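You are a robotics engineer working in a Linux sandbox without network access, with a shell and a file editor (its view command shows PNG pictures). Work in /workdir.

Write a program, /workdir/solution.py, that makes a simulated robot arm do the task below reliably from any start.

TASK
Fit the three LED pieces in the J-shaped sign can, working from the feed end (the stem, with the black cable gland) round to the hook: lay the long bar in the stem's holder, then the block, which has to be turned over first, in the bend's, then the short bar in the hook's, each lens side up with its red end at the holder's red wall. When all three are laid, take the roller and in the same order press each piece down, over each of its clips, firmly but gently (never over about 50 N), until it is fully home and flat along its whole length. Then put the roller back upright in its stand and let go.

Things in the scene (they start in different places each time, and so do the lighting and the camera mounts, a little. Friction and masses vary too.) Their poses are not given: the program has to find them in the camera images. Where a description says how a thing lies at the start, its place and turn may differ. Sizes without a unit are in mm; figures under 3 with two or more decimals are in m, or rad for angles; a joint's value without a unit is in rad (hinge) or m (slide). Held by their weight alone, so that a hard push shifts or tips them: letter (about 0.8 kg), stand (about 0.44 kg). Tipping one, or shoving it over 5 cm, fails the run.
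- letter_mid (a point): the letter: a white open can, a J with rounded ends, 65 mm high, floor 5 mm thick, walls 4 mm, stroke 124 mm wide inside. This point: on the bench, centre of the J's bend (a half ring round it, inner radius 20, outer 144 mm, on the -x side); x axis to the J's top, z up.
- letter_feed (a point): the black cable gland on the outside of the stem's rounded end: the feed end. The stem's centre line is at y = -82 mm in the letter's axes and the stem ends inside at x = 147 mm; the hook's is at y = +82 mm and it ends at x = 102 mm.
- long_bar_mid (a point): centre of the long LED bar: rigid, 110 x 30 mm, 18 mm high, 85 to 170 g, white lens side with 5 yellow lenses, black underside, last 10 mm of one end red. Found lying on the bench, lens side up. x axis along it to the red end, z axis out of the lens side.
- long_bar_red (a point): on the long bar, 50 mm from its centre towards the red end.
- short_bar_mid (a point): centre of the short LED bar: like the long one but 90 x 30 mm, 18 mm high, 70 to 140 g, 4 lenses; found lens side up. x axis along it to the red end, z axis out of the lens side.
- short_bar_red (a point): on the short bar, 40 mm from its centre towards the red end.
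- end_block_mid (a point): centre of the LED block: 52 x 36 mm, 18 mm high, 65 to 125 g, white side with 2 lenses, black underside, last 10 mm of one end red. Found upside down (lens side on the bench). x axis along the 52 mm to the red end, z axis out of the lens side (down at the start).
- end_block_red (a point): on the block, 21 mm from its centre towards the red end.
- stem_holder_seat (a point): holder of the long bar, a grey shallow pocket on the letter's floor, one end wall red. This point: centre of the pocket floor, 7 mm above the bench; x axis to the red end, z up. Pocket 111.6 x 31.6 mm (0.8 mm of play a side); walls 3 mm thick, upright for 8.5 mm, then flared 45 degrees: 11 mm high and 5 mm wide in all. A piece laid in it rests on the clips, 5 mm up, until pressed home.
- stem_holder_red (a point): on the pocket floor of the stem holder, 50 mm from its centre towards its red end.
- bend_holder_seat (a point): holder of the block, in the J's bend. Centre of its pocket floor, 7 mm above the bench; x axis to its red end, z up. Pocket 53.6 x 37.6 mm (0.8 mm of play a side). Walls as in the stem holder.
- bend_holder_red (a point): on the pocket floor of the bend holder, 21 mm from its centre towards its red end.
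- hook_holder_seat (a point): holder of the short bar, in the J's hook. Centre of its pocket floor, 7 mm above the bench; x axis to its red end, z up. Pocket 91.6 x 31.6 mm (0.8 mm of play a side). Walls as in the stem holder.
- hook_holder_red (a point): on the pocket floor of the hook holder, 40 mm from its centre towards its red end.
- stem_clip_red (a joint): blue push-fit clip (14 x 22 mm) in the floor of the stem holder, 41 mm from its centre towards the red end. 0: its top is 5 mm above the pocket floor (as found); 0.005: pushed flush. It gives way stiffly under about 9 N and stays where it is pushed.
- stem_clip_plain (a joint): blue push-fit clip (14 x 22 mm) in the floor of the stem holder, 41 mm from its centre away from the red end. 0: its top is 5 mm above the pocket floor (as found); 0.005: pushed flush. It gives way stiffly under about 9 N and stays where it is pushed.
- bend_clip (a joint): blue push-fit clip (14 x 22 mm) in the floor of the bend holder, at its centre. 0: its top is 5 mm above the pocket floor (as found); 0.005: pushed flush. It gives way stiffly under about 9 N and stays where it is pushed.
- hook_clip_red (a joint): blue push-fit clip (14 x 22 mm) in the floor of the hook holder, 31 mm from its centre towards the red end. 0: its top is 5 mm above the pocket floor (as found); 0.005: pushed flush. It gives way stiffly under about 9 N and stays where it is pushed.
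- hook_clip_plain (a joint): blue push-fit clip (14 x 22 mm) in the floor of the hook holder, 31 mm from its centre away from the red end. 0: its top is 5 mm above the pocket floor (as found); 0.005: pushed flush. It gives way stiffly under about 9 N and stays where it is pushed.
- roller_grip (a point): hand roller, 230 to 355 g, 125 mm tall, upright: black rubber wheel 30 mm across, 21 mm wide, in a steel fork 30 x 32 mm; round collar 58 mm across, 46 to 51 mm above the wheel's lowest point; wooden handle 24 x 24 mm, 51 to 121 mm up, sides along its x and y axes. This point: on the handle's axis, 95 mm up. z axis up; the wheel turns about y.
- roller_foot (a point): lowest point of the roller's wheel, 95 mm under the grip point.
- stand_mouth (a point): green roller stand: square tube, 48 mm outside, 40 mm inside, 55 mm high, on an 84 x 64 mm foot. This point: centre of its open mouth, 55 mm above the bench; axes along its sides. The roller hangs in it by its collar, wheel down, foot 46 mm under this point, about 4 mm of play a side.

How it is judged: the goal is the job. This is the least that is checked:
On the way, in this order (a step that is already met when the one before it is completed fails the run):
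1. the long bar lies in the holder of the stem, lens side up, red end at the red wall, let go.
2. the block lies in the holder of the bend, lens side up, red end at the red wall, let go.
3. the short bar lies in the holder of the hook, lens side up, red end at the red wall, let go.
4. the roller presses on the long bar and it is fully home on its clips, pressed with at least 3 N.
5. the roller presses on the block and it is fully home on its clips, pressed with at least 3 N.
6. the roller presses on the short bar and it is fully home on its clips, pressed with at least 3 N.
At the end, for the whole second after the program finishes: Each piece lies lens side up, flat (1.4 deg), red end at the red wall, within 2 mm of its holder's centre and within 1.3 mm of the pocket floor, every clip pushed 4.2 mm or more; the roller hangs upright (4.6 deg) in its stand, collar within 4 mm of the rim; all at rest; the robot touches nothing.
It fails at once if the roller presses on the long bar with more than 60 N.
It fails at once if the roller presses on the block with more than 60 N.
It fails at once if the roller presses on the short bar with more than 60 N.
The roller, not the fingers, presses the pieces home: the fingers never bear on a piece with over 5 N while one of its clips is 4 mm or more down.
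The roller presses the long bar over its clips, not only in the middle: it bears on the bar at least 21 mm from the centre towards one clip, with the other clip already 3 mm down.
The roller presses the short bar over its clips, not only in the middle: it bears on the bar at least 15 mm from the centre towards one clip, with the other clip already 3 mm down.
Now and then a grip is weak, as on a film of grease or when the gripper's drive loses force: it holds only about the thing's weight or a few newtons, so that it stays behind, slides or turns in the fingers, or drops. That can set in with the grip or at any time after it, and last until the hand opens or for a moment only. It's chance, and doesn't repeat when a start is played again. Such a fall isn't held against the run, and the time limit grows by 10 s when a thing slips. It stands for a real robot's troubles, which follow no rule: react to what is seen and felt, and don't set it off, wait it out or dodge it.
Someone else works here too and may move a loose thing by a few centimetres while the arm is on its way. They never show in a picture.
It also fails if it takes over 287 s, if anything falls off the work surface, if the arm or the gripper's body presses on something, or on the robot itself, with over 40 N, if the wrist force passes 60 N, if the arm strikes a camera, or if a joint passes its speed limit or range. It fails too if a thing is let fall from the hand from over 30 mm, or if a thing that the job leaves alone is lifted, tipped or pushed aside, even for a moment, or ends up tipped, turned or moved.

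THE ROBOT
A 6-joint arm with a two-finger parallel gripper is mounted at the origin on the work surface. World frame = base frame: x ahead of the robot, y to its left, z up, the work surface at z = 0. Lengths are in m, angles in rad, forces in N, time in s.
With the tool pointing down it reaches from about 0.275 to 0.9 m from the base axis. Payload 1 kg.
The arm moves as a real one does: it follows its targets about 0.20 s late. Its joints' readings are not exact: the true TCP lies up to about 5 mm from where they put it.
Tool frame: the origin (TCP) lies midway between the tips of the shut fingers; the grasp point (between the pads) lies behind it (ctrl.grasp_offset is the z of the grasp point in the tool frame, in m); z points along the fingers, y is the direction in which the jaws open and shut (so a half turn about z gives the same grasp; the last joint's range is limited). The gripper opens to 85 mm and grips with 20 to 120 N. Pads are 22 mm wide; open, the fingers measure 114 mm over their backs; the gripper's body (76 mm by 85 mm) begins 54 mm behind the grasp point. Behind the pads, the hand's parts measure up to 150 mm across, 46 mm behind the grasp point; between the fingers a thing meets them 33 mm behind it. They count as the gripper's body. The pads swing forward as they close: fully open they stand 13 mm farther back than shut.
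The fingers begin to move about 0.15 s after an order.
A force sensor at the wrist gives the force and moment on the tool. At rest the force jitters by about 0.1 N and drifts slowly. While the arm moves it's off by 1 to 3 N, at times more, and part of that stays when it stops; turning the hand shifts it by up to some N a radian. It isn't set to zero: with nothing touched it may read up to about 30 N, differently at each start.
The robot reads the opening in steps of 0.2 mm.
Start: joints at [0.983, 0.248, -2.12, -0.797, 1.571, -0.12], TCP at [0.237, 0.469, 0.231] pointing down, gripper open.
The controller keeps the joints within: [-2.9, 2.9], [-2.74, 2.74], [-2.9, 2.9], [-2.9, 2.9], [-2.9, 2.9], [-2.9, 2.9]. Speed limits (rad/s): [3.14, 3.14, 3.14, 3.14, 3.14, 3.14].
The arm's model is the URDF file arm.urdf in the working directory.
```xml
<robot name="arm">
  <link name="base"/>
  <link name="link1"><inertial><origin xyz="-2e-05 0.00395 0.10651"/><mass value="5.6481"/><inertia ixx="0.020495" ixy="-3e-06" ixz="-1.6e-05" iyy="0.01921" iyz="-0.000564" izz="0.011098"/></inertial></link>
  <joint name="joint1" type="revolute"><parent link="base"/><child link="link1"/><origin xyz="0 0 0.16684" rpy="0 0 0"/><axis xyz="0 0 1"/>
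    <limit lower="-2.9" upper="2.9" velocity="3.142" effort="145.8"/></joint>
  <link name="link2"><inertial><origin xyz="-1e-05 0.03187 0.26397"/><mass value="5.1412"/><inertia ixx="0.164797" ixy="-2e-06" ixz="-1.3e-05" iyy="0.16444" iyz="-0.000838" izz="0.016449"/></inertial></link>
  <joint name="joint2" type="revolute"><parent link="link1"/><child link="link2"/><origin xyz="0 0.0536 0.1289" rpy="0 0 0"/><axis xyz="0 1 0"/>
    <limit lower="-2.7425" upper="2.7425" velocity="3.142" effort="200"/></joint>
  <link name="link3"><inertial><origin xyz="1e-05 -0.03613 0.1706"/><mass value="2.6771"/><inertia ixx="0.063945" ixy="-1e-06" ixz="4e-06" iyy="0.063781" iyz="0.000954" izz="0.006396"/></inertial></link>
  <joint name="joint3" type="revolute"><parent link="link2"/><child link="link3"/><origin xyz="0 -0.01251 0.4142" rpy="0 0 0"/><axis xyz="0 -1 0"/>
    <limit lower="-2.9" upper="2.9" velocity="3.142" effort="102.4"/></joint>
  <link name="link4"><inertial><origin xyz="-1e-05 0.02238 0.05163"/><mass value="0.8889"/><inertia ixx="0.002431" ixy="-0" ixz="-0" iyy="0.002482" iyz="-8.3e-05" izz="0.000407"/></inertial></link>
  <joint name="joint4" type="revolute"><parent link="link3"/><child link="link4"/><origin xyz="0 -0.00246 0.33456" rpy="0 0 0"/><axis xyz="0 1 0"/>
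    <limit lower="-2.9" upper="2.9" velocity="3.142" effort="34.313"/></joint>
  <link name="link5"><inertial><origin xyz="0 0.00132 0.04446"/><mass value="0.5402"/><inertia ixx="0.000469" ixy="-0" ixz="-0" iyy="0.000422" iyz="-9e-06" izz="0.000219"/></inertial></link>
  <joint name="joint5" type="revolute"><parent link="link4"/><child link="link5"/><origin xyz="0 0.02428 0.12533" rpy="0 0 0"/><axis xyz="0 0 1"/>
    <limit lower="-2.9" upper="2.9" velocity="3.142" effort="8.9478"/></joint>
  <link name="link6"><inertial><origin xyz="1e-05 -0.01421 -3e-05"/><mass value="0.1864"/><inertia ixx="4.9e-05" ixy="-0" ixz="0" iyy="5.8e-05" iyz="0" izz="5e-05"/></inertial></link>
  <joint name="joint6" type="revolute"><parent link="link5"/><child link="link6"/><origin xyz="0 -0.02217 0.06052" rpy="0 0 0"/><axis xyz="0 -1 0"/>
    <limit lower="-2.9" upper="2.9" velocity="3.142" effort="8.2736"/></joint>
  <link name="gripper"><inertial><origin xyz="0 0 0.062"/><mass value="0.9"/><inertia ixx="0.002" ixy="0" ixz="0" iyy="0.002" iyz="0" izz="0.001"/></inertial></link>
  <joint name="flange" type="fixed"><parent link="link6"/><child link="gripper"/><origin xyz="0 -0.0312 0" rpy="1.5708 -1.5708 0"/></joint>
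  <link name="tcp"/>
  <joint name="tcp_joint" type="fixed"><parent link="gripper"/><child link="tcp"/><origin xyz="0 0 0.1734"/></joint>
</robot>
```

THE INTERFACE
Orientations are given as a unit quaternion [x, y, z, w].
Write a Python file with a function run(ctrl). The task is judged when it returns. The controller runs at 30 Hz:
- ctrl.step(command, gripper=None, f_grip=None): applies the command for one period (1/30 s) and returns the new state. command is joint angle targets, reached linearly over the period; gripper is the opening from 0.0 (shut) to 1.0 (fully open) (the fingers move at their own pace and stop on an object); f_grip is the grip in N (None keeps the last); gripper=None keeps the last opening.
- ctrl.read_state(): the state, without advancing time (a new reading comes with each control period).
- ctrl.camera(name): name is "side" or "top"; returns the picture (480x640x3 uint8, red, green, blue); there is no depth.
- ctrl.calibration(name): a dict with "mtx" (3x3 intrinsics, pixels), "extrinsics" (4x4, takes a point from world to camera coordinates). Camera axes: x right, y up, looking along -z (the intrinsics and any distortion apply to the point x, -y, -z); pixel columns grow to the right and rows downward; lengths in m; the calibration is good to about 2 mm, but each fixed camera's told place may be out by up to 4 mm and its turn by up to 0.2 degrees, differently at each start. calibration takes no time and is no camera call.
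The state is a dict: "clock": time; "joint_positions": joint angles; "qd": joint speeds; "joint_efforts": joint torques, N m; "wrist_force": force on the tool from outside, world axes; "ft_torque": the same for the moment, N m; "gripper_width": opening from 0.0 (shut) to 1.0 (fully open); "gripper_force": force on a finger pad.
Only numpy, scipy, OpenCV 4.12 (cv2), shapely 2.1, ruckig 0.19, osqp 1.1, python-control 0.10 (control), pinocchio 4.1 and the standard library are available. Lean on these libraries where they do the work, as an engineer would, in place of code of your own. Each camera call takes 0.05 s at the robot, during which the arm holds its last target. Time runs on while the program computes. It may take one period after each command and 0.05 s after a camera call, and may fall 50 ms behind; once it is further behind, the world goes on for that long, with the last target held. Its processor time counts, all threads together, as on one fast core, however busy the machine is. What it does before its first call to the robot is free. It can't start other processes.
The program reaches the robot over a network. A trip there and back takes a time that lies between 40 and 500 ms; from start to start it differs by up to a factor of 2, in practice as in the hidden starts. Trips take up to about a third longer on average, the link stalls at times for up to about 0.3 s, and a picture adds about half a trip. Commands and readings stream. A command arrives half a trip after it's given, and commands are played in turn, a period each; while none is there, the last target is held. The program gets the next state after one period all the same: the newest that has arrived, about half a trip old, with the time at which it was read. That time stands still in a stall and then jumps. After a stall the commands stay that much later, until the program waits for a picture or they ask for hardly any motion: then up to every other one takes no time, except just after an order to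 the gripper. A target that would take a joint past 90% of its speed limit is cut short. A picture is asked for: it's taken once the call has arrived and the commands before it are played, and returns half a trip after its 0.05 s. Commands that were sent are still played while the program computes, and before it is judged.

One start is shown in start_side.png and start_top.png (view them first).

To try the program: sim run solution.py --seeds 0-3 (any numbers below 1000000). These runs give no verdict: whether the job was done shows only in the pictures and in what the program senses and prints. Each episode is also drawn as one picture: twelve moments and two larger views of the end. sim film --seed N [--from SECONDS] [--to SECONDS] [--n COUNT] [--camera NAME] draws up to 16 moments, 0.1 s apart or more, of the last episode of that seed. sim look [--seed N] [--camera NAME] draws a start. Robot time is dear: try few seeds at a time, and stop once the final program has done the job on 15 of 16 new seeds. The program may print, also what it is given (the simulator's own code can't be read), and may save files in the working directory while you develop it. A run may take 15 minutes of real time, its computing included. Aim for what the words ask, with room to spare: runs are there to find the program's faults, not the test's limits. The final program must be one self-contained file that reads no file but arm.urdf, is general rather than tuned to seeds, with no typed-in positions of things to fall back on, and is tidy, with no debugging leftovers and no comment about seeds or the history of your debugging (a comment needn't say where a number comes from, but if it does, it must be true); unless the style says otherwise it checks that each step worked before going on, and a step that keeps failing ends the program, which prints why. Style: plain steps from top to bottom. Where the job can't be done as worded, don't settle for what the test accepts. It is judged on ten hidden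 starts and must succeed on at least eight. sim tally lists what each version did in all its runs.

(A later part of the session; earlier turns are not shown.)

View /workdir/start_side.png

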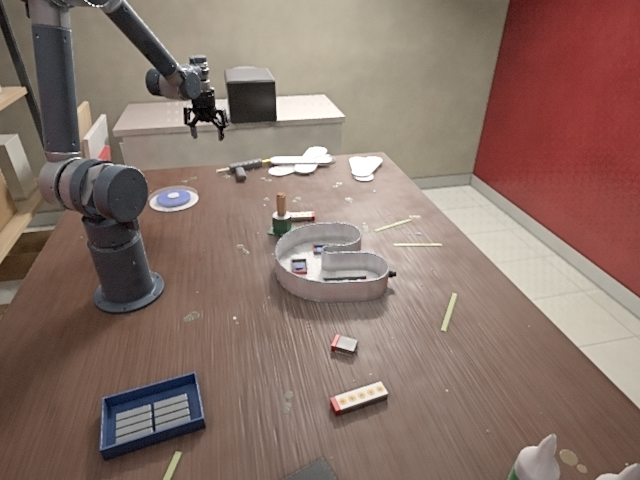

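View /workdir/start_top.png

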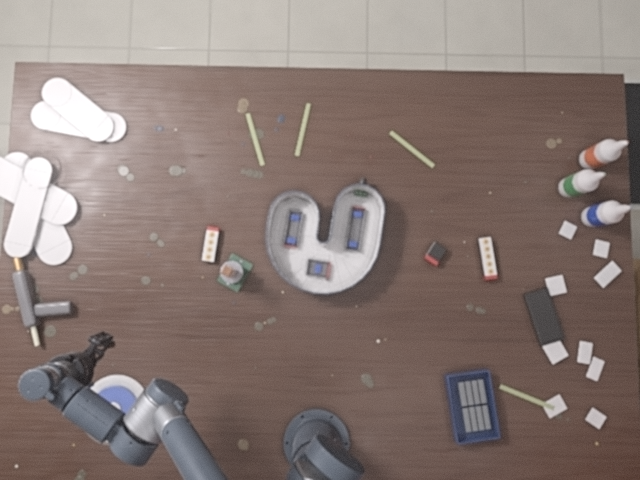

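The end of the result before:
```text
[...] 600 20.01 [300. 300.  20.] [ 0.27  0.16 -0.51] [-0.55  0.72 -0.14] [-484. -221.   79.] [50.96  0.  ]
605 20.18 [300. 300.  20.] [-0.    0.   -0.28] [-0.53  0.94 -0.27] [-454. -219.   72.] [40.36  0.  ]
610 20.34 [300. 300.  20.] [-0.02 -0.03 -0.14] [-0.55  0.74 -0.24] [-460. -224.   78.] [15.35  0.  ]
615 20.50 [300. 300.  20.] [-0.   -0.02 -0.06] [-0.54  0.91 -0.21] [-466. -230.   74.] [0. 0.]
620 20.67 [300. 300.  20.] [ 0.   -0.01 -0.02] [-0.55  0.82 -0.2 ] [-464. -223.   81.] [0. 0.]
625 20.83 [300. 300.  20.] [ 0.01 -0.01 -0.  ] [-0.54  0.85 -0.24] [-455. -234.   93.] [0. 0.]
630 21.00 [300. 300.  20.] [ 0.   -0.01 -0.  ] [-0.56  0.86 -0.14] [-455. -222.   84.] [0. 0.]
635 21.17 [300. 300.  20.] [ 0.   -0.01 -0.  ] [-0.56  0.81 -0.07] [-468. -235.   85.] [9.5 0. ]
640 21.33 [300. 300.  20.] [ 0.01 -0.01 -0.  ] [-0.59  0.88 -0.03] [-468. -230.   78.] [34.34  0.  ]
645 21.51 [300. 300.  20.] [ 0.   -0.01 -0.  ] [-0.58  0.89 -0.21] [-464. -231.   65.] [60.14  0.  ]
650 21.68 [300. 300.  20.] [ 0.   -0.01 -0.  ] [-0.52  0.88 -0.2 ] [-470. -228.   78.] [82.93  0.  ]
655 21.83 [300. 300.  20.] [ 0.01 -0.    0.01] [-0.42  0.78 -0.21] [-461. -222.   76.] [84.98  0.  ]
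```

```bash
cd /workdir; cat > /tmp/v.py <<'E'
import pickle,cv2,numpy as np,itertools
from scipy import ndimage
np.set_printoptions(precision=1,suppress=True,linewidth=200)
def back(cal,uv,z):
    K,E=cal['mtx'],cal['extrinsics']; R=E[:3,:3]; c=-R.T@E[:3,3]
    d=np.c_[(uv[:,0]-K[0,2])/K[0,0],-(uv[:,1]-K[1,2])/K[1,1],-np.ones(len(uv))]@R
    return c+d*((z-c[2])/d[:,2])[:,None]
def peaks(F,s,th):
    G=cv2.GaussianBlur(F,(0,0),s); v,u=np.nonzero((G==cv2.dilate(G,np.ones((5,5))))&(G>th))
    k=(u>0)&(u<639)&(v>0)&(v<479);u,v=u[k],v[k]
    du=(G[v,u+1]-G[v,u-1])/2/(2*G[v,u]-G[v,u+1]-G[v,u-1]); dv=(G[v+1,u]-G[v-1,u])/2/(2*G[v,u]-G[v+1,u]-G[v-1,u])
    return np.c_[u+du,v+dv],G[v,u]
out=[]
for s in range(16):
    d=pickle.load(open(f'/workdir/data/s{s}.pkl','rb')); I=d['top'].astype(np.float32); cal=d['top_cal']
    R,G,B=I.transpose(2,0,1)
    F=(B-(R+G)/2)/(I.mean(2)+20)
    n,l,st,c=cv2.connectedComponentsWithStats((cv2.GaussianBlur(F,(0,0),0.8)>0.25).astype('u1'))
    W=np.clip((F-0.1)/0.25,0,1)
    uv=[];ar=[]
    for i in range(1,n):
        m=ndimage.binary_dilation(l==i,iterations=2); 
        if 12<st[i,4]<90: uv.append(ndimage.center_of_mass(W*m)[::-1]); ar.append((W*m).sum())
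    P=back(cal,np.array(uv),0.012)[:,:2]*1e3; k=(abs(P[:,1])<250)&(P[:,0]>300); P=P[k]
    P=P[np.argsort(P[:,1])]; st_,b,h=P[:2],P[2],P[3:]
    st_=st_[np.argsort(st_[:,0])];h=h[np.argsort(h[:,0])]
    x=st_[1]-st_[0]+h[1]-h[0];x/=np.linalg.norm(x);A=np.array([x,[-x[1],x[0]]])
    Q=(np.vstack([st_,b,h])-b)@A.T+[-82,0]
    print(s,b,'%.0f'%np.degrees(np.arctan2(x[1],x[0])),Q.ravel(),np.array(ar)[k], '%.2f'%F[200:300,250:400].max())
    Y=(R+G)/2-B; Y=Y-cv2.GaussianBlur(Y,(0,0),3); Y*=cv2.GaussianBlur(I.min(2),(0,0),2)>140
    uv,val=peaks(Y,1.0,8); P=back(cal,uv,0.018)[:,:2]*1e3; k=(abs(P[:,1])<550)&(P[:,0]>300)&(P[:,0]<740);P=P[k]
    D=np.linalg.norm(P[:,None]-P,axis=2)+np.eye(len(P))*1e3
    out.append((s,np.sort(D[np.triu(D<26)]),val[k]))
for o in out: print(*o)
E
python /tmp/v.py
```

```text
0 [423.8 117.4] -17 [ -3.3 -80.   79.7 -80.1 -82.    0.  -19.7  83.6  43.3  83.7] [60.2 53.  50.4 61.  51.4] 0.43
1 [437.1 -33.9] 16 [ -5.  -82.4  77.4 -82.2 -82.    0.  -19.3  82.2  43.1  82. ] [52.2 59.6 51.8 56.4 52.4] 0.43
2 [469.5 102.7] -14 [ -3.4 -80.6  79.3 -80.3 -82.    0.  -19.3  84.1  43.1  83.7] [47.  56.9 45.5 56.5 43.9] 0.43
3 [442.7 -27.4] 3 [ -5.  -81.1  78.  -81.1 -82.    0.  -19.4  83.2  44.   83.3] [46.  51.  51.1 36.  38.8] 0.40
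4 [466.4 136.9] -15 [ -4.6 -80.8  78.1 -81.1 -82.    0.  -20.   81.6  42.9  81.9] [53.2 43.3 49.7 58.9 50. ] 0.40
5 [450.7 -54.9] -8 [ -3.3 -80.3  79.2 -80.2 -82.    0.  -20.   83.4  42.5  83.3] [59.1 58.9 62.1 65.1 52.7] 0.45
6 [429.1  91.4] -4 [ -3.2 -81.7  79.8 -81.7 -82.    0.  -18.6  81.9  43.8  81.9] [32.6 32.7 40.6 34.5 32.4] 0.35
7 [476.4 -26.1] -9 [ -4.2 -81.6  79.2 -81.5 -82.    0.  -18.9  82.3  43.6  82.1] [60.9 60.6 52.7 65.5 56.4] 0.43
8 [463.3 -42.3] 10 [ -3.1 -82.6  79.3 -82.6 -82.    0.  -19.   81.7  44.1  81.7] [33.9 45.  43.5 43.7 38.9] 0.39
9 [466.2  15.3] 9 [ -3.2 -81.1  79.2 -80.8 -82.    0.  -19.1  83.4  43.1  83.2] [40.9 40.9 38.4 35.9 31.4] 0.38
10 [465.    6.7] -12 [ -3.3 -81.9  78.8 -81.9 -82.    0.  -18.9  81.9  43.9  81.9] [47.4 46.  39.5 36.5 35.3] 0.40
11 [422.  -76.1] -16 [ -2.3 -82.5  80.3 -82.  -82.    0.  -18.9  82.1  44.4  81.6] [67.7 58.5 60.7 71.4 59.4] 0.44
12 [421.8 -20.6] -12 [ -3.6 -82.2  78.8 -81.9 -82.    0.  -20.1  81.6  43.   81.2] [68.7 59.2 58.3 54.1 52.8] 0.42
13 [496.3 -10.4] -8 [ -3.4 -81.5  79.1 -81.6 -82.    0.  -18.7  82.5  43.5  82.6] [45.6 45.1 37.8 46.1 38.1] 0.38
14 [451.4 -23.9] 13 [ -4.3 -82.7  78.6 -83.2 -82.    0.  -18.8  81.1  43.9  81.6] [38.9 55.3 46.7 52.8 47.9] 0.43
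15 [455.   35.9] -16 [ -3.4 -82.3  78.6 -82.  -82.    0.  -18.8  81.7  43.3  81.5] [33.9 29.4 29.4 36.4 32.5] 0.35
0 [19.6 19.9 19.9 20.1 20.1 20.4 20.5] [10.9 13.3 11.3 13.5 12.5 12.9  8.5 13.6 12.1 13.7]
1 [19.7 20.1 20.1 20.1 20.4 20.5] [ 8.9 12.4  9.1 10.9 10.7 11.  10.  11.3 12.8 13. ]
2 [19.8 20.  20.  20.3 20.5 20.5 20.5] [10.3 11.4 11.1 11.7 12.3  8.4 10.1 12.  11.4 12.2]
3 [19.9 19.9 20.  20.1 20.2 20.4 20.6] [ 9.6 10.4 10.7 11.8 11.8 11.4 11.7 11.2  9.7]
4 [19.4 19.5 19.9 20.1 20.2 20.3 20.4] [12.4 11.7 11.4 11.5 10.4 11.2 12.9 12.2 14. ]
5 [19.6 19.8 20.  20.1 20.1 20.1 20.3] [ 9.7 10.9 11.6 12.7 10.5 12.7 12.3 11.8 12.4]
6 [19.8 20.  20.  20.  20.1 20.5 20.5] [12.6 11.3 11.2 11.7 10.   9.3 10.7 11.  12.1]
7 [19.7 19.8 20.  20.  20.1 20.1 20.4] [ 8.2 10.4 11.9 12.6 12.2 12.2 10.1 12.4 12.5 12.2]
8 [19.7 19.9 20.1 20.1 20.1 20.4 20.4] [ 8.3  8.4 14.4 11.4 11.8 13.6 13.4 10.2 12.6 13.5 11.7]
9 [19.8 20.1 20.1 20.1 20.2 20.3 20.4] [12.1 10.7 10.9  9.5 12.4 11.6 11.2 11.6 10.8]
10 [19.8 19.8 20.1 20.1 20.2 20.2 20.3] [10.1 11.7 12.7 12.8 14.4 10.8 12.8 10.6 11.3]
11 [ 7.8 20.  20.  20.2 20.2 20.3 20.4 20.6] [ 8.2  8.7 14.1 13.1 12.1 12.  12.1 11.7 10.9 11.9 11.5  8.4  8.3]
12 [19.8 19.8 19.8 20.1 20.2 20.3 20.4] [11.7 11.5 10.8 11.9 11.9 10.4 11.4 11.8 13. ]
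13 [19.8 20.  20.  20.  20.1 20.3 20.6] [10.8 11.  10.4 10.8  9.2 11.8 10.2 11.2  8.6  8.2]
14 [19.6 19.8 20.  20.4 20.4 20.5 20.7] [12.2 11.2 10.7 11.3 10.   9.3 11.7 11.6 12.7]
15 [19.8 19.8 19.9 20.  20.2 20.2 21. ] [11.8 10.9 11.2  9.7  8.2 12.  12.  11.2 11.6 10.6]
```

```bash
cd /workdir; cat > p1_head.py <<'E'
"""Fit three LED pieces in the J-shaped sign can and press them home with the roller.

The top camera finds everything. Heights come from touch. The sideways disagreement
between camera and arm is measured by showing each piece to the camera above its holder.
Lengths are in m, angles in rad, forces in N; poses are 4 x 4 matrices.
"""
import itertools
from dataclasses import dataclass

import cv2
import numpy as np
import pinocchio as pin
import ruckig
import shapely
from scipy import ndimage
from scipy.optimize import least_squares, linear_sum_assignment
from scipy.spatial.transform import Rotation
from scipy.special import expit

MM = 0.001
UP = np.array([0.0, 0.0, 1.0])


class Failed(Exception):
    """The job cannot go on."""


class Retry(Exception):
    """One attempt at a step went wrong; the step can be tried again."""


def pose(position=(0, 0, 0), turn=(0, 0, 0)):
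    """The pose with this position and this rotation vector."""
    result = np.eye(4)
    result[:3, :3] = Rotation.from_rotvec(turn).as_matrix()
    result[:3, 3] = position
    return result


def flat(x, y, z, yaw):
    return pose((x, y, z), (0, 0, yaw))


def shifted(frame, offset):
    return pose(offset) @ frame


def at_height(frame, z):
    return shifted(frame, (z - frame[2, 3]) * UP)


def turned(frame, turn):
    """The pose turned about its own origin by a rotation vector in world axes."""
    return pose(frame[:3, 3], turn) @ shifted(frame, -frame[:3, 3])


def carry(frame, points):
    """Points given in a frame, in the axes that the frame itself is given in."""
    return np.asarray(points) @ frame[:3, :3].T + frame[:3, 3]


def yaw_of(frame):
    return np.arctan2(frame[1, 0], frame[0, 0])


def corners(low, high):
    return np.array(list(itertools.product(*zip(low, high))))


# ---------------------------------------------------------------- the things

PIECE_HEIGHT = 18 * MM
RED_LENGTH = 10 * MM
LETTER_HEIGHT = 65 * MM
FLOOR_TOP = 5 * MM
POCKET_FLOOR = 7 * MM
CLIP_TOP = 12 * MM
HOLDER_TOP = 18 * MM
STAND_HEIGHT = 55 * MM
ROLLER_HEIGHT = 125 * MM
ROLLER_GRIP = 95 * MM            # above the wheel's lowest point
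HANGING_FOOT = 9 * MM            # the wheel above the bench, with the roller in its stand
HANDLE_WIDTH = 24 * MM


@dataclass(frozen=True, eq=False)
class Piece:
    name: str
    length: float
    width: float
    lens_count: int
    seat: tuple      # its holder in the letter's axes: x, y, direction of the red wall
    clips: tuple     # along the holder

    @property
    def half(self):
        return np.array([self.length, self.width, PIECE_HEIGHT]) / 2

    @property
    def box(self):
        return corners(-self.half, self.half)

    @property
    def lenses(self):
        """Lens centres in the piece's axes: evenly spread over its white part."""
        pitch = (self.length - RED_LENGTH) / self.lens_count
        return np.array([(pitch * (i + 0.5) - self.length / 2, 0, PIECE_HEIGHT / 2)
                         for i in range(self.lens_count)])

    @property
    def laid(self):
        """Its pose in the letter's axes when it rests on its clips."""
        return flat(self.seat[0], self.seat[1], CLIP_TOP + PIECE_HEIGHT / 2, self.seat[2])


# The holders' places along the stroke, and their red ends, were read off camera pictures.
LONG_BAR = Piece("long bar", 110 * MM, 30 * MM, 5, (38 * MM, -82 * MM, 0), (41 * MM, -41 * MM))
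BLOCK = Piece("block", 52 * MM, 36 * MM, 2, (-82 * MM, 0, -np.pi / 2), (0.0,))
SHORT_BAR = Piece("short bar", 90 * MM, 30 * MM, 4, (12 * MM, 82 * MM, np.pi), (31 * MM, -31 * MM))
PIECES = (LONG_BAR, BLOCK, SHORT_BAR)

STROKE = shapely.LineString(
    [(85 * MM, -82 * MM)]
    + [(-82 * MM * np.sin(a), -82 * MM * np.cos(a)) for a in np.linspace(0, np.pi, 19)]
    + [(40 * MM, 82 * MM)])
LETTER_OUTSIDE = STROKE.buffer(66 * MM, quad_segs=6)
LETTER_WALL = LETTER_OUTSIDE - STROKE.buffer(62 * MM, quad_segs=6)
GLAND = shapely.box(150 * MM, -94 * MM, 180 * MM, -70 * MM)
STAND_FOOT = corners((-42 * MM, -32 * MM, 0), (42 * MM, 32 * MM, 6 * MM))
STAND_TUBE = corners((-24 * MM, -24 * MM, 0), (24 * MM, 24 * MM, STAND_HEIGHT))
HANDLE = corners((-12 * MM, -12 * MM, 51 * MM), (12 * MM, 12 * MM, ROLLER_HEIGHT))
FORK = corners((-16 * MM, -16 * MM, 0), (16 * MM, 16 * MM, 46 * MM))


def footprint(points):
    return shapely.convex_hull(shapely.multipoints(points[:, :2]))


def placed(frame, shape):
    """A flat shape given in a frame, in world axes."""
    return shapely.transform(shape, lambda xy: xy @ frame[:2, :2].T + frame[:2, 3])


def holder_outline(piece, letter):
    return footprint(carry(letter @ piece.laid, piece.box)).buffer(6 * MM, join_style="mitre")


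def resting(piece, frame, support=0.0):
    """The pose raised or lowered until the piece stands on a surface of this height."""
    return shifted(frame, (support - carry(frame, piece.box)[:, 2].min()) * UP)


E
cat > p2_vision.py <<'E'
# ---------------------------------------------------------------- seeing

class Camera:
    def __init__(self, calibration):
        self.intrinsics = np.asarray(calibration["mtx"], float)
        self.from_world = np.diag([1.0, -1.0, -1.0, 1.0]) @ np.asarray(calibration["extrinsics"])
        self.centre = np.linalg.inv(self.from_world)[:3, 3]

    def project(self, points):
        image = carry(self.from_world, points) @ self.intrinsics.T
        return image[..., :2] / image[..., 2:]

    def on_plane(self, pixels, z):
        """The points at height z that these pixels show."""
        pixels = np.reshape(pixels, (-1, 2))
        rays = np.c_[pixels, np.ones(len(pixels))] @ np.linalg.inv(self.intrinsics).T
        rays = rays @ self.from_world[:3, :3]
        return self.centre + rays * ((z - self.centre[2]) / rays[:, 2:])


def blur(image, sigma):
    return cv2.GaussianBlur(image, (0, 0), sigma)


def sample(image, pixels):
    return ndimage.map_coordinates(image, [pixels[..., 1], pixels[..., 0]], order=1)


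def redness(image):
    red, green, blue = cv2.split(image)
    return np.minimum(red - 2 * green + blue, 2 * (red - green))


def lensness(image):
    """High on small yellow spots with white around them."""
    red, green, blue = cv2.split(image)
    yellow = (red + green) / 2 - blue
    return blur(yellow - blur(yellow, 3), 1) * (blur(blue, 2) > 110)


def blobs(mask, smallest, largest):
    """The pixels (column, row) of each connected patch of a fitting area."""
    _, labels, stats, _ = cv2.connectedComponentsWithStats(mask.astype(np.uint8))
    return [np.argwhere(labels[y:y + h, x:x + w] == i)[:, ::-1] + (x, y)
            for i, (x, y, w, h, area) in enumerate(stats) if i and smallest <= area <= largest]


def lens_pixels(image):
    """Centres of lens-like spots, to a fraction of a pixel."""
    spot = lensness(image)
    peak = (spot == cv2.dilate(spot, np.ones((5, 5)))) & (spot > 4)
    v, u = np.array(np.nonzero(peak[1:-1, 1:-1])) + 1

    def vertex(before, after):
        return (after - before) / (2 * (2 * spot[v, u] - before - after) + 1e-6)

    return np.c_[u + vertex(spot[v, u - 1], spot[v, u + 1]),
                 v + vertex(spot[v - 1, u], spot[v + 1, u])]


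def clip_pixels(image):
    """Centres of blue patches of a clip's size."""
    red, green, blue = cv2.split(image)
    blueness = (blue - (red + green) / 2) / ((red + green + blue) / 3 + 20)
    weight = np.clip((blueness - 0.08) / 0.2, 0, 1)
    patches = blobs(cv2.dilate((blur(blueness, 0.8) > 0.2).astype(np.uint8), np.ones((3, 3))), 30, 190)
    return np.reshape([np.average(p, 0, weight[p[:, 1], p[:, 0]]) for p in patches], (-1, 2))


def as_complex(points):
    return points[:, 0] + 1j * points[:, 1]


def rigid_fit(model, seen):
    """The flat pose that lays model points on seen points, both as complex numbers."""
    yaw = np.angle(np.vdot(model - model.mean(), seen - seen.mean()))
    origin = seen.mean() - model.mean() * np.exp(1j * yaw)
    return flat(origin.real, origin.imag, 0, yaw)


def find_letter(clips, lenses, seen_clips, seen_lenses, last):
    """The letter's pose from the clips and laid lenses it is known to show, or None."""
    model, seen = np.r_[clips, lenses], np.r_[seen_clips, seen_lenses]
    alike = (np.arange(len(model)) < len(clips))[:, None] == (np.arange(len(seen)) < len(seen_clips))
    i, m = np.nonzero(alike)
    span, seen_span = model[i][:, None] - model[i], seen[m][:, None] - seen[m]
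    first, second = np.nonzero(np.triu((abs(span) > 50 * MM) & (abs(abs(span) - abs(seen_span)) < 3 * MM)))
    spin = np.exp(1j * np.angle(seen_span[first, second] / span[first, second]))
    origin = seen[m[first]] - spin * model[i[first]]
    if last is not None:
        near = ((abs(origin - complex(*last[:2, 3])) < 90 * MM)
                & (abs(np.angle(spin / np.exp(1j * yaw_of(last)))) < 0.6))
        spin, origin = spin[near], origin[near]
    if not len(spin):
        return None
    gaps = np.where(alike, abs((origin[:, None] + spin[:, None] * model)[..., None] - seen), np.inf)
    best = gaps[np.minimum(gaps.min(2), 4 * MM).sum(1).argmin()]
    matched = best.min(1) < 3.5 * MM
    if matched.sum() < max(3, 0.6 * len(model)):
        return None
    return rigid_fit(model[matched], seen[best.argmin(1)[matched]])


# Rough colours of upward faces and side faces. A fit adapts them to the light.
COLOURS = {"white": ((235, 232, 220), (150, 145, 135)), "black": ((78, 78, 80), (50, 48, 48)),
           "red": ((205, 85, 88), (140, 45, 50)), "lens": ((220, 200, 135), (150, 135, 90)),
           "green": ((80, 120, 95), (45, 70, 55)), "steel": ((180, 180, 185), (120, 120, 120)),
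           "wood": ((195, 150, 120), (160, 120, 90)), "hollow": ((35, 55, 45), (35, 55, 45))}


def box_faces(colour, box, hidden=()):
    """Faces (colour, outline, outward normal) of a box, but for those with a hidden normal."""
    faces = []
    for axis, side in itertools.product(range(3), (0, 1)):
        normal = np.eye(3)[axis] * (2 * side - 1)
        if tuple(normal) not in hidden:
            outline = np.take(box.reshape(2, 2, 2, 3), side, axis).reshape(4, 3)[[0, 1, 3, 2]]
            faces.append((colour, outline, normal))
    return faces


def disc_face(colour, centre, radius, sides):
    angles = np.arange(sides) * 2 * np.pi / sides
    return colour, centre + radius * np.c_[np.cos(angles), np.sin(angles), 0 * angles], UP


def piece_layers(piece):
    """A piece's look: layers of faces, each layer painted over those before it."""
    x, y, z = piece.half
    red, white = x - RED_LENGTH, z - 3 * MM
    body = (box_faces("black", corners((-x, -y, -z), (red, y, white)), [(1, 0, 0), (0, 0, 1)])
            + box_faces("white", corners((-x, -y, white), (red, y, z)), [(1, 0, 0), (0, 0, -1)])
            + box_faces("red", corners((red, -y, -z), (x, y, z)), [(-1, 0, 0)]))
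    return [body, [disc_face("lens", lens, 7 * MM, 4) for lens in piece.lenses]]


def stand_layers(roller):
    """The stand's look, empty or with the roller hanging this far (x, y) off its centre."""
    layers = [box_faces("green", STAND_FOOT), box_faces("green", STAND_TUBE)]
    if roller is None:
        mouth = corners((-20 * MM, -20 * MM, STAND_HEIGHT), (20 * MM, 20 * MM, STAND_HEIGHT))
        return layers + [box_faces("hollow", mouth)[-1:]]
    foot = np.array([*roller, HANGING_FOOT])
    return layers + [[disc_face("steel", foot + 50 * MM * UP, 29.3 * MM, 16)],
                     box_faces("wood", HANDLE + foot)]


class Patch:
    """The part of a picture round some points, to be explained by a thing on a background."""

    def __init__(self, camera, image, background, points, margin):
        self.camera = camera
        outline = cv2.convexHull(camera.project(points).round().astype(np.int32))
        mask = np.zeros(image.shape[:2], np.uint8)
        cv2.fillConvexPoly(mask, outline, 1)
        cv2.polylines(mask, [outline], True, 1, 2 * margin)
        self.pixels = cv2.findNonZero(mask).reshape(-1, 2)
        u, v = self.pixels.T
        self.image, self.background = image[v, u], background[v, u]

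    def coverage(self, outline):
        """The blurred share of each pixel under a polygon whose opposite sides are parallel."""
        ring = self.camera.project(outline)
        edges = np.roll(ring, -1, 0) - ring
        inward = edges[:, ::-1] * (1, -1) / (np.linalg.norm(edges, axis=1)[:, None] + 1e-9)
        inward *= np.sign(((ring.mean(0) - ring) * inward).sum())
        inside = expit((inward @ self.pixels.T - (inward * ring).sum(1)[:, None]) / 0.5)
        pairs = len(ring) // 2
        return np.maximum(inside[:pairs] + inside[pairs:] - 1, 0).min(0)

    def misfit(self, layers, frame):
        """What is left of the picture, and of the rough colours, with the thing at this pose."""
        shares = {}
        for layer in layers:
            painted = {}
            for colour, outline, normal in layer:
                outline, normal = carry(frame, outline), frame[:3, :3] @ normal
                if normal @ (self.camera.centre - outline[0]) > 0:
                    shade = colour, int(normal[2] < 0.7)
                    painted[shade] = painted.get(shade, 0) + self.coverage(outline)
            bare = 1 - np.minimum(sum(painted.values()), 1)
            shares = {shade: shares.get(shade, 0) * bare + painted.get(shade, 0)
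                      for shade in {**shares, **painted}}
        weights = np.array(list(shares.values())).T
        rough = np.array([COLOURS[colour][side] for colour, side in shares])
        rest = self.image - weights @ rough - (1 - weights.sum(1))[:, None] * self.background
        change = np.linalg.solve(weights.T @ weights + 4 * np.eye(len(rough)), weights.T @ rest)
        return np.vstack([self.unshadowed(rest - weights @ change),
                          2 * np.linalg.norm(self.unshadowed(change), axis=0)]).ravel()

    @staticmethod
    def unshadowed(difference):
        """Colour differences with less weight on brightness, which shadows and glare change."""
        return difference - 0.65 * difference.mean(1, keepdims=True)

    def gain(self, layers, frame):
        """How much better the thing explains the picture than the bare background does."""
        bare = self.unshadowed(self.image - self.background)
        return np.sum(bare ** 2) - np.sum(self.misfit(layers, frame) ** 2)


def nudged(frame, change):
    return shifted(turned(frame, change[2] * UP), (change[0], change[1], 0))


def refine(misfit, scales):
    """The small changes, of about these scales, that leave the least misfit."""
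    scales = np.array(scales)
    fit = least_squares(lambda x: misfit((x - 100) * scales), np.full(len(scales), 100.0),
                        diff_step=1e-3, ftol=1e-3, max_nfev=12, method="lm" if False else "trf")
    return (fit.x - 100) * scales


LENS_UP, LENS_DOWN = pose(), pose(turn=(np.pi, 0, 0))
LIES = (LENS_UP, LENS_DOWN, pose(turn=(np.pi / 2, 0, 0)), pose(turn=(-np.pi / 2, 0, 0)),
        pose(turn=(0, -np.pi / 2, 0)))


def lies_alike(one, other):
    """Whether two poses have the same face up and, unless lens up or down, face the same way."""
    return one[2, :3] @ other[2, :3] > 0.9 and one[:3, 2] @ other[:3, 2] > 0.7


def fit_piece(piece, camera, image, background, red_patch, support, expected):
    """The pose and gain of a piece whose red end is this patch of pixels."""
    spread = np.cov(camera.on_plane(red_patch, 0)[:, :2].T)
    stripe = np.arctan2(2 * spread[0, 1], spread[0, 0] - spread[1, 1]) / 2
    layers, guesses = piece_layers(piece), []
    for lie, quarter in itertools.product(LIES, range(4)):
        if quarter % 2 == 0 and abs(lie[2, 2]) > 0.5:
            continue
        frame = resting(piece, turned(lie, (stripe + quarter * np.pi / 2) * UP), support)
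        red_end = carry(frame, (piece.length / 2 - RED_LENGTH / 2, 0, 0))
        red_end[2] = carry(frame, piece.box)[:, 2].max() - 2 * MM
        frame = shifted(frame, camera.on_plane(red_patch.mean(0), red_end[2])[0] - red_end)
        patch = Patch(camera, image, background, carry(frame, piece.box), 4)
        favour = 1.15 if lies_alike(frame, expected) else 1.0
        guesses.append((favour * patch.gain(layers, frame), favour, frame, patch))
    guesses.sort(key=lambda guess: -guess[0])
    return guesses, layers


def find_pieces(expected, camera, image, background, letter):
    """Poses of the loose pieces, found by their red ends. `expected` is how each should lie."""
    inside = placed(letter, LETTER_OUTSIDE)
    stripes = []
    for red_patch in blobs(blur(redness(image) - redness(background), 0.8) > 24, 12, 200):
        place = camera.on_plane(red_patch.mean(0), PIECE_HEIGHT)[0]
        if within_reach(place):
            stripes.append((red_patch, CLIP_TOP * shapely.contains_xy(inside, *place[:2])))
    pieces = list(expected)
    tables = [[fit_piece(piece, camera, image, background, red_patch, support, expected[piece])
               for red_patch, support in stripes] for piece in pieces]
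    gains = np.reshape([[guesses[0][0] for guesses, _ in row] for row in tables], (len(pieces), -1))
    found = {}
    for row, column in zip(*linear_sum_assignment(gains, maximize=True)):
        guesses, layers = tables[row][column]
        fits = []
        for _, favour, frame, patch in guesses[:3]:
            frame = nudged(frame, refine(lambda x: patch.misfit(layers, nudged(frame, x)), (MM, MM, 0.03)))
            fits.append((favour * patch.gain(layers, frame), frame))
        gain, frame = max(fits, key=lambda fit: fit[0])
        TRACE("piece", pieces[row].name, [int(f[0]) for f in fits], np.round(frame[:3, 3] * 1e3, 1), np.round(frame[2, :3], 1), round(np.degrees(yaw_of(frame)), 1))
        if gain > 30000:
            found[pieces[row]] = frame
    return found


def find_stand(camera, image, background, with_roller):
    """The stand's pose and the hanging roller's offset (x, y) in it, or None."""
    greenness = [picture[..., 1] - picture[..., 0] for picture in (image, background)]
    green = (blur(greenness[0], 1) > 6) & (greenness[1] < 0) & (image[..., 1] < image[..., 2] + 40)
    green = cv2.morphologyEx(green.astype(np.uint8), cv2.MORPH_CLOSE, np.ones((15, 15)))
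    layers = stand_layers((0, 0) if with_roller else None)
    outline = np.vstack([STAND_FOOT, HANDLE + HANGING_FOOT * UP])
    guesses = []
    for green_patch in blobs(green, 60, 2000):
        centre = camera.on_plane(cv2.minAreaRect(green_patch.astype(np.float32))[0], 10 * MM)[0]
        if within_reach(centre):
            for yaw in np.arange(8) * np.pi / 8:
                frame = flat(centre[0], centre[1], 0, yaw)
                patch = Patch(camera, image, background, carry(frame, outline), 5)
                guesses.append((patch.gain(layers, frame), frame, patch))
    fits = []
    for _, frame, patch in sorted(guesses, key=lambda guess: -guess[0])[:3]:
        frame = nudged(frame, refine(lambda x: patch.misfit(layers, nudged(frame, x)), (MM, MM, 0.03)))
        fits.append((patch.gain(layers, frame), frame, patch))
    if not fits:
        return None
    gain, frame, patch = max(fits, key=lambda fit: fit[0])
    offset = np.zeros(2)
    if with_roller:
        change = refine(lambda x: patch.misfit(stand_layers(x[3:]), nudged(frame, x)), (MM, MM, 0.03, MM, MM))
        frame, offset = nudged(frame, change), change[3:]
    TRACE("stand", [int(f[0]) for f in fits], int(patch.gain(stand_layers(None), frame)), np.round(frame[:2, 3] * 1e3, 1), round(np.degrees(yaw_of(frame)), 1), np.round(offset * 1e3, 1))
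    if with_roller and patch.gain(stand_layers(offset), frame) < patch.gain(stand_layers(None), frame):
        return None
    return frame, offset


def within_reach(place):
    return 0.28 < np.hypot(place[0], place[1]) < 0.85 and place[0] > 0.2


class Scene:
    """What the cameras have shown, in the top camera's idea of the world."""

    def __init__(self, ctrl):
        self.ctrl = ctrl
        self.top, self.side = Camera(ctrl.calibration("top")), Camera(ctrl.calibration("side"))
        self.letter = None
        self.loose = {LONG_BAR: LENS_UP, BLOCK: LENS_DOWN, SHORT_BAR: LENS_UP}
        self.laid = {}               # piece: its lenses in the letter's axes
        self.stand = None
        self.roller = None           # its foot's pose while it hangs in the stand
        self.clutter = shapely.Polygon()
        self.tidy_letter = None      # a picture without loose pieces in the letter, and its pose
        self.image = self.side_image = self.background = self.lenses = None

    def picture(self, name="top"):
        return self.ctrl.camera(name).astype(np.float32)

    def look(self, covered=None):
        """Take both pictures and find the letter. The clips of `covered` may be hidden."""
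        self.side_image, self.image = self.picture("side"), self.picture()
        clips = [carry(piece.laid, (x, 0, 0)) for piece in PIECES for x in piece.clips
                 if piece not in self.laid and piece is not covered]
        self.lenses = self.top.on_plane(lens_pixels(self.image), CLIP_TOP + PIECE_HEIGHT)
        self.lenses = self.lenses[[within_reach(lens) for lens in self.lenses]]
        letter = find_letter(as_complex(np.reshape(clips, (-1, 3))),
                             as_complex(np.vstack([np.zeros((0, 3)), *self.laid.values()])),
                             as_complex(self.top.on_plane(clip_pixels(self.image), CLIP_TOP)),
                             as_complex(self.lenses), self.letter)
        if letter is not None:
            self.letter = letter
        elif self.letter is None or self.has_moved(self.letter_box(), self.tidy_letter[2], self.side_image):
            raise Retry("the letter is not to be seen")
        TRACE("letter", letter is not None, np.round(self.letter[:2, 3] * 1e3, 1), round(np.degrees(yaw_of(self.letter)), 2))
        if self.tidy_letter is None:
            self.remember_letter()
        self.background = self.empty_picture()

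    def remember_letter(self):
        self.tidy_letter = self.image, self.letter, self.side_image

    def letter_box(self):
        x0, y0, x1, y1 = LETTER_OUTSIDE.bounds
        return carry(self.letter, corners((x0, y0, 0), (x1, y1, LETTER_HEIGHT)))

    def empty_picture(self):
        """The last top picture as it would be without loose pieces and stand."""
        rim = shapely.get_coordinates(placed(self.letter, LETTER_OUTSIDE))
        mask = np.zeros(self.image.shape[:2], np.uint8)
        for z in np.linspace(0, LETTER_HEIGHT, 4):
            outline = self.top.project(np.c_[rim, np.full(len(rim), z)])
            cv2.fillPoly(mask, [outline.round().astype(np.int32)], 1)
        mask = cv2.dilate(mask, np.ones((3, 3))) > 0
        bench = self.image.astype(np.uint8)
        bench[mask] = np.median(bench[(cv2.dilate(mask.astype(np.uint8), np.ones((31, 31))) > 0) & ~mask], 0)
        background = cv2.medianBlur(bench, 51).astype(np.float32)
        picture, letter, _ = self.tidy_letter
        marks = np.array([(0.1, 0, CLIP_TOP), (-0.1, 0.1, CLIP_TOP), (-0.1, -0.1, CLIP_TOP)])
        warp = cv2.getAffineTransform(*(self.top.project(carry(frame, marks)).astype(np.float32)
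                                        for frame in (letter, self.letter)))
        background[mask] = cv2.warpAffine(picture, warp, mask.shape[::-1])[mask]
        return background

    def find_loose(self):
        """Update the loose pieces and the clutter from the last look; give the pieces seen."""
        found = find_pieces(self.loose, self.top, self.image, self.background, self.letter)
        self.loose.update(found)
        known = shapely.union_all([footprint(carry(frame, piece.box)) for piece, frame in found.items()]
                                  + [placed(self.letter, LETTER_OUTSIDE)]).buffer(8 * MM)
        change = self.image - self.background
        odd = cv2.morphologyEx((change[..., 1] > 45).astype(np.uint8), cv2.MORPH_OPEN, np.ones((3, 3)))
        shapes = [footprint(self.top.on_plane(patch, 0)) for patch in blobs(odd, 70, 5000)]
        self.clutter = shapely.union_all([shape.buffer(2 * MM) for shape in shapes
                                          if not known.contains(shape.centroid)])
        return found

    def find_stand(self, with_roller=True):
        found = find_stand(self.top, self.image, self.background, with_roller)
        if found is None:
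            raise Retry("the roller is not to be seen in its stand" if with_roller
                        else "the stand is not to be seen")
        self.stand, offset = found
        self.roller = self.stand @ pose((*offset, HANGING_FOOT)) if with_roller else None

    def lenses_in_holder(self, piece):
        """The piece's lenses in the letter's axes if it lies true in its holder, else None."""
        if not len(self.lenses):
            return None
        seen = carry(np.linalg.inv(self.letter @ piece.laid), self.lenses)
        nearest = seen[np.linalg.norm(piece.lenses[:, None] - seen, axis=2).argmin(1)]
        error = nearest - piece.lenses
        TRACE("in holder", piece.name, np.round(error[:, :2].T * 1e3, 1).tolist())
        if np.abs(error.mean(0)).max() > 2 * MM or np.abs(error).max() > 2.8 * MM:
            return None
        return carry(piece.laid, nearest)

    def has_moved(self, points, before=None, now=None):
        """Whether the side camera shows the thing at these points elsewhere than at the last look."""
        before = self.side_image if before is None else before
        now = self.picture("side") if now is None else now
        x, y, w, h = cv2.boundingRect(self.side.project(points).astype(np.float32))
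        before, now = (cv2.copyMakeBorder(image, *[40] * 4, cv2.BORDER_REPLICATE) for image in (before, now))
        if not (0 <= x < 640 - w and 0 <= y < 480 - h):
            return False
        match = cv2.matchTemplate(now[y + 18:y + h + 62, x + 18:x + w + 62],
                                  before[y + 38:y + h + 42, x + 38:x + w + 42], cv2.TM_CCOEFF_NORMED)
        TRACE("side check", cv2.minMaxLoc(match)[3], round(float(match.max()), 2))
        return np.abs(np.subtract(cv2.minMaxLoc(match)[3], 20)).max() > 1


E
sed -i 's/, method="lm" if False else "trf"//' p2_vision.py
cat > vtest.py <<'E'
import pickle,sys,time
src=open('p1_head.py').read()+open('p2_vision.py').read()
exec(src)
TRACE=print
cv2.setNumThreads(1)
class C:
    def __init__(s,d): s.d=d
    def calibration(s,n): return s.d[n+'_cal']
    def camera(s,n): return s.d[n]
ims=[]
for k in range(16):
    d=pickle.load(open(f'data/s{k}.pkl','rb')); sc=Scene(C(d)); print('--',k)
    t=time.time(); sc.look(); t1=time.time(); f=sc.find_loose(); t2=time.time(); sc.find_stand(); print('times %.2f %.2f %.2f'%(t1-t,t2-t1,time.time()-t2),
      'gaps',[round(1e3*footprint(carry(T,p.box)).distance(placed(sc.letter,LETTER_OUTSIDE))) for p,T in f.items()])
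    F=4; im=cv2.resize(d['top'][:,:,::-1],None,fx=F,fy=F,interpolation=cv2.INTER_CUBIC)
    def draw(P,c): cv2.polylines(im,[((sc.top.project(P)+.5)*F-.5).round().astype(np.int32)],True,c,1)
    for p,T in f.items():
        for l in piece_layers(p):
            for c,o,n in l:
                if (T[:3,:3]@n)[2]>.7: draw(carry(T,o),(0,255,0))
    for l in stand_layers(np.linalg.solve(sc.stand,sc.roller)[:2,3]):
        for c,o,n in l:
            if n[2]>.7: draw(carry(sc.stand,o),(0,255,255))
    r=shapely.get_coordinates(placed(sc.letter,LETTER_OUTSIDE)); draw(np.c_[r,r[:,0]*0+.065],(255,0,255))
    for g in shapely.get_parts(sc.clutter): r=shapely.get_coordinates(g); draw(np.c_[r,r[:,0]*0],(0,0,255))
    ims.append(cv2.resize(im[150*F:340*F,110*F:530*F],None,fx=.55,fy=.55,interpolation=cv2.INTER_AREA))
for k in range(2): cv2.imwrite(f'/tmp/m{k}.png',np.vstack([np.hstack(ims[8*k+2*j:8*k+2*j+2]) for j in range(4)]))
E
OMP_NUM_THREADS=1 OPENBLAS_NUM_THREADS=1 python vtest.py
```

```text
-- 0
letter True [502.4  94.5] -16.89
piece long bar [3177136, 2665091, 2350475] [508.9 321.5   9. ] [0. 0. 1.] 10.6
piece block [213838, 129933, 133992] [ 552.6 -404.9    9. ] [ 0.  0. -1.] -142.5
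piece short bar [2495043, 2078317, 1828282] [501.5 423.7   9. ] [0. 0. 1.] -62.7
stand [1564234, 1564306, 1562976] 1233311 [ 391.1 -225. ] 176.0 [0. 0.]
times 0.05 0.37 0.21 gaps [59, 300, 135]
-- 1
letter True [515.4 -12. ] 15.19
piece long bar [1787924, 1499112, 1120081] [ 499.2 -328.7    9. ] [0. 0. 1.] 123.9
piece block [211480, 150994, 122242] [ 509.2 -453.6    9. ] [ 0.  0. -1.] 100.2
piece short bar [1789038, 1452702, 1331301] [322.8 392.    9. ] [0. 0. 1.] 8.0
stand [787630, 787365, 783887] 544221 [518.8 221.1] 163.4 [ 1.7 -1.3]
times 0.03 0.35 0.24 gaps [117, 265, 274]
-- 2
letter True [549.2  83.7] -14.18
piece long bar [2412266, 2007651, 1635789] [ 589.8 -313.2    9. ] [0. 0. 1.] -25.8
piece block [181638, 130924, 79562] [562.8 350.7   9. ] [ 0.  0. -1.] -50.4
piece short bar [1796299, 1465463, 1070924] [417.8 484.5   9. ] [0. 0. 1.] -82.2
stand [853223, 851753, 764219] 693796 [ 433.2 -240. ] 158.1 [-0.1 -0.2]
times 0.03 0.38 0.23 gaps [201, 88, 227]
-- 3
letter True [524.1 -22.4] 2.58
piece long bar [2246507, 1817638, 1702086] [371.2 390.5   9. ] [0. 0. 1.] 173.9
piece block [248373, 179393, 153422] [626.9 291.9   9. ] [ 0.  0. -1.] -67.5
piece short bar [1665467, 1370834, 1106960] [ 512.5 -326.3    9. ] [0. 0. 1.] 79.2
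stand [583456, 583549, 515572] 423566 [ 651.  -304.2] -15.1 [1.1 2.9]
times 0.03 0.40 0.20 gaps [257, 143, 110]
-- 4
letter True [545.1 116.6] -14.79
piece long bar [2077081, 1704118, 1561853] [ 592.2 -292.5    9. ] [0. 0. 1.] -121.4
piece block [179467, 95782, 84420] [365.4 317.8   9. ] [ 0.  0. -1.] 124.7
piece short bar [1929774, 1576441, 1054954] [ 375.6 -315.8    9. ] [0. 0. 1.] 88.4
stand [405505, 405334, 399843] 302209 [524.1 348.4] 7.6 [ 0.1 -0.1]
times 0.03 0.37 0.22 gaps [187, 94, 269]
-- 5
letter True [531.7 -65. ] -7.64
piece long bar [2748055, 2281501, 2004842] [513.5 297.5   9. ] [0. 0. 1.] -51.6
piece block [197469, 123036, 117837] [ 417.4 -294.     9. ] [ 0.  0. -1.] 33.9
piece short bar [2216508, 1846942, 1536543] [ 575.7 -382.9    9. ] [0. 0. 1.] 86.3
stand [537177, 461082, 1317633] 660468 [411.9 503.3] 157.3 [ 3.5 -1.7]
times 0.03 0.35 0.36 gaps [162, 77, 116]
-- 6
letter True [511.  85.] -4.48
piece long bar [2063066, 1701562, 1203970] [ 579.9 -346.1    9. ] [0. 0. 1.] 109.3
piece block [181587, 110869, 109294] [415.1 280.8   9. ] [ 0.  0. -1.] 164.2
piece short bar [1305695, 1064004, 1045916] [529.5 419.1   9. ] [0. 0. 1.] -23.1
stand [839645, 839463, 820529] 607218 [ 347.6 -405.1] -6.3 [-0.7  0.4]
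times 0.03 0.40 0.24 gaps [220, 40, 158]
-- 7
letter True [557.3 -39.3] -9.62
piece long bar [3080197, 2580096, 2234644] [ 486.  -394.1    9. ] [0. 0. 1.] 64.4
piece block [247981, 170128, 165084] [502.3 360.2   9. ] [ 0.  0. -1.] 26.6
piece short bar [2291904, 1904476, 1558086] [381.9 439.8   9. ] [0. 0. 1.] -64.4
stand [743302, 742704, 729615] 600154 [ 477.6 -262.1] 34.5 [1.1 0.1]
times 0.03 0.39 0.23 gaps [157, 231, 316]
-- 8
letter True [544.4 -28.8] 9.54
piece long bar [2740485, 2280888, 1576323] [392.4 227.1   9. ] [0. 0. 1.] -100.2
piece block [258392, 170427, 146370] [572.2 392.4   9. ] [ 0.  0. -1.] 111.1
piece short bar [2395499, 1986872, 1612713] [ 387.9 -338.1    9. ] [0. 0. 1.] 124.4
stand [1326050, 1325859, 1228482] 983516 [ 578.6 -328.2] 9.3 [-2.2 -0.9]
times 0.03 0.37 0.28 gaps [100, 238, 166]
-- 9
letter True [546.9  29.5] 9.34
piece long bar [2597508, 2155486, 1856059] [523.3 320.3   9. ] [0. 0. 1.] -166.2
piece block [232797, 170492, 111231] [473.9 378.6   9. ] [ 0.  0. -1.] -176.7
piece short bar [2107784, 1748610, 1177982] [ 603.7 -318.4    9. ] [0. 0. 1.] 124.3
stand [1774902, 1774453, 1772221] 1584269 [ 373.4 -251. ] 16.9 [-0.2  0.6]
times 0.03 0.38 0.20 gaps [125, 188, 157]
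-- 10
letter True [545.2 -10.6] -12.32
piece long bar [2196336, 1814880, 1576783] [387.8 295.6   9. ] [0. 0. 1.] -12.5
piece block [187219, 113883, 99804] [598.1 321.    9. ] [ 0.  0. -1.] -162.1
piece short bar [1943732, 1616901, 1141295] [ 358.7 -394.3    9. ] [0. 0. 1.] -87.0
stand [1058344, 1058197, 1053907] 837143 [ 524.9 -345.6] 27.4 [-0.7  0.1]
times 0.03 0.39 0.23 gaps [152, 161, 232]
-- 11
letter True [501.3 -99.6] -16.39
piece long bar [2275498, 1896561, 1532616] [536.2 317.5   9. ] [0. 0. 1.] 95.4
piece block [219271, 149075, 123125] [ 396.6 -325.9    9. ] [ 0.  0. -1.] -119.6
piece short bar [1963124, 1623878, 1411976] [ 526.3 -448.     9. ] [0. 0. 1.] -114.5
stand [802343, 802284, 801981] 576734 [626.7 267.3] 3.1 [ 0. -0.]
times 0.03 0.40 0.20 gaps [214, 75, 135]
-- 12
letter True [501.8 -37.2] -11.53
piece long bar [2241110, 1863477, 1647758] [514.6 272.    9. ] [0. 0. 1.] -45.7
piece block [208936, 135705, 90743] [ 654.9 -220.5    9. ] [ 0.  0. -1.] -159.9
piece short bar [1555513, 1269509, 966695] [ 542.9 -380.1    9. ] [0. 0. 1.] 128.4
stand [982071, 980781, 981191] 764012 [486.4 401.4] 158.5 [0.4 0.7]
times 0.03 0.38 0.22 gaps [115, 30, 139]
-- 13
letter True [577.6 -21.6] -8.28
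piece long bar [2068663, 1713659, 1592481] [ 664.8 -258.2    9. ] [0. 0. 1.] -151.7
piece block [500992, 447205, 290177] [405.8 431.6   9. ] [ 0.  0. -1.] 94.7
piece short bar [1434328, 1160974, 1006303] [564.2 272.9   9. ] [0. 0. 1.] 119.2
stand [1058061, 1058119, 1056084] 891141 [ 476.5 -392.1] 179.9 [ 0.3 -0.4]
times 0.03 0.37 0.23 gaps [53, 307, 100]
-- 14
letter True [531.5  -6.6] 12.2
piece long bar [2182141, 1791161, 1695533] [544.6 341.8   9. ] [0. 0. 1.] 160.2
piece block [225200, 152724, 142120] [ 358.3 -235.     9. ] [ 0.  0. -1.] 76.1
piece short bar [1850178, 1526792, 1321833] [471.  452.5   9. ] [0. 0. 1.] 39.4
stand [797725, 791594, 775797] 166145 [ 632.5 -260.4] 158.0 [-6.4 -1.7]
times 0.03 0.34 0.24 gaps [165, 108, 280]
-- 15
letter True [534.   13.9] -15.75
piece long bar [2741406, 2292158, 2010640] [ 386.2 -456.2    9. ] [0. 0. 1.] 130.7
piece block [205795, 114644, 124547] [423.4 513.2   9. ] [ 0.  0. -1.] -111.2
piece short bar [1776855, 1467996, 1311414] [679.6 233.1   9. ] [0. 0. 1.] 156.1
stand [1211304, 1248125, 1225917] 1103743 [ 540.4 -426.7] 22.2 [25.8  6.2]
times 0.03 0.36 0.28 gaps [305, 332, 92]
```

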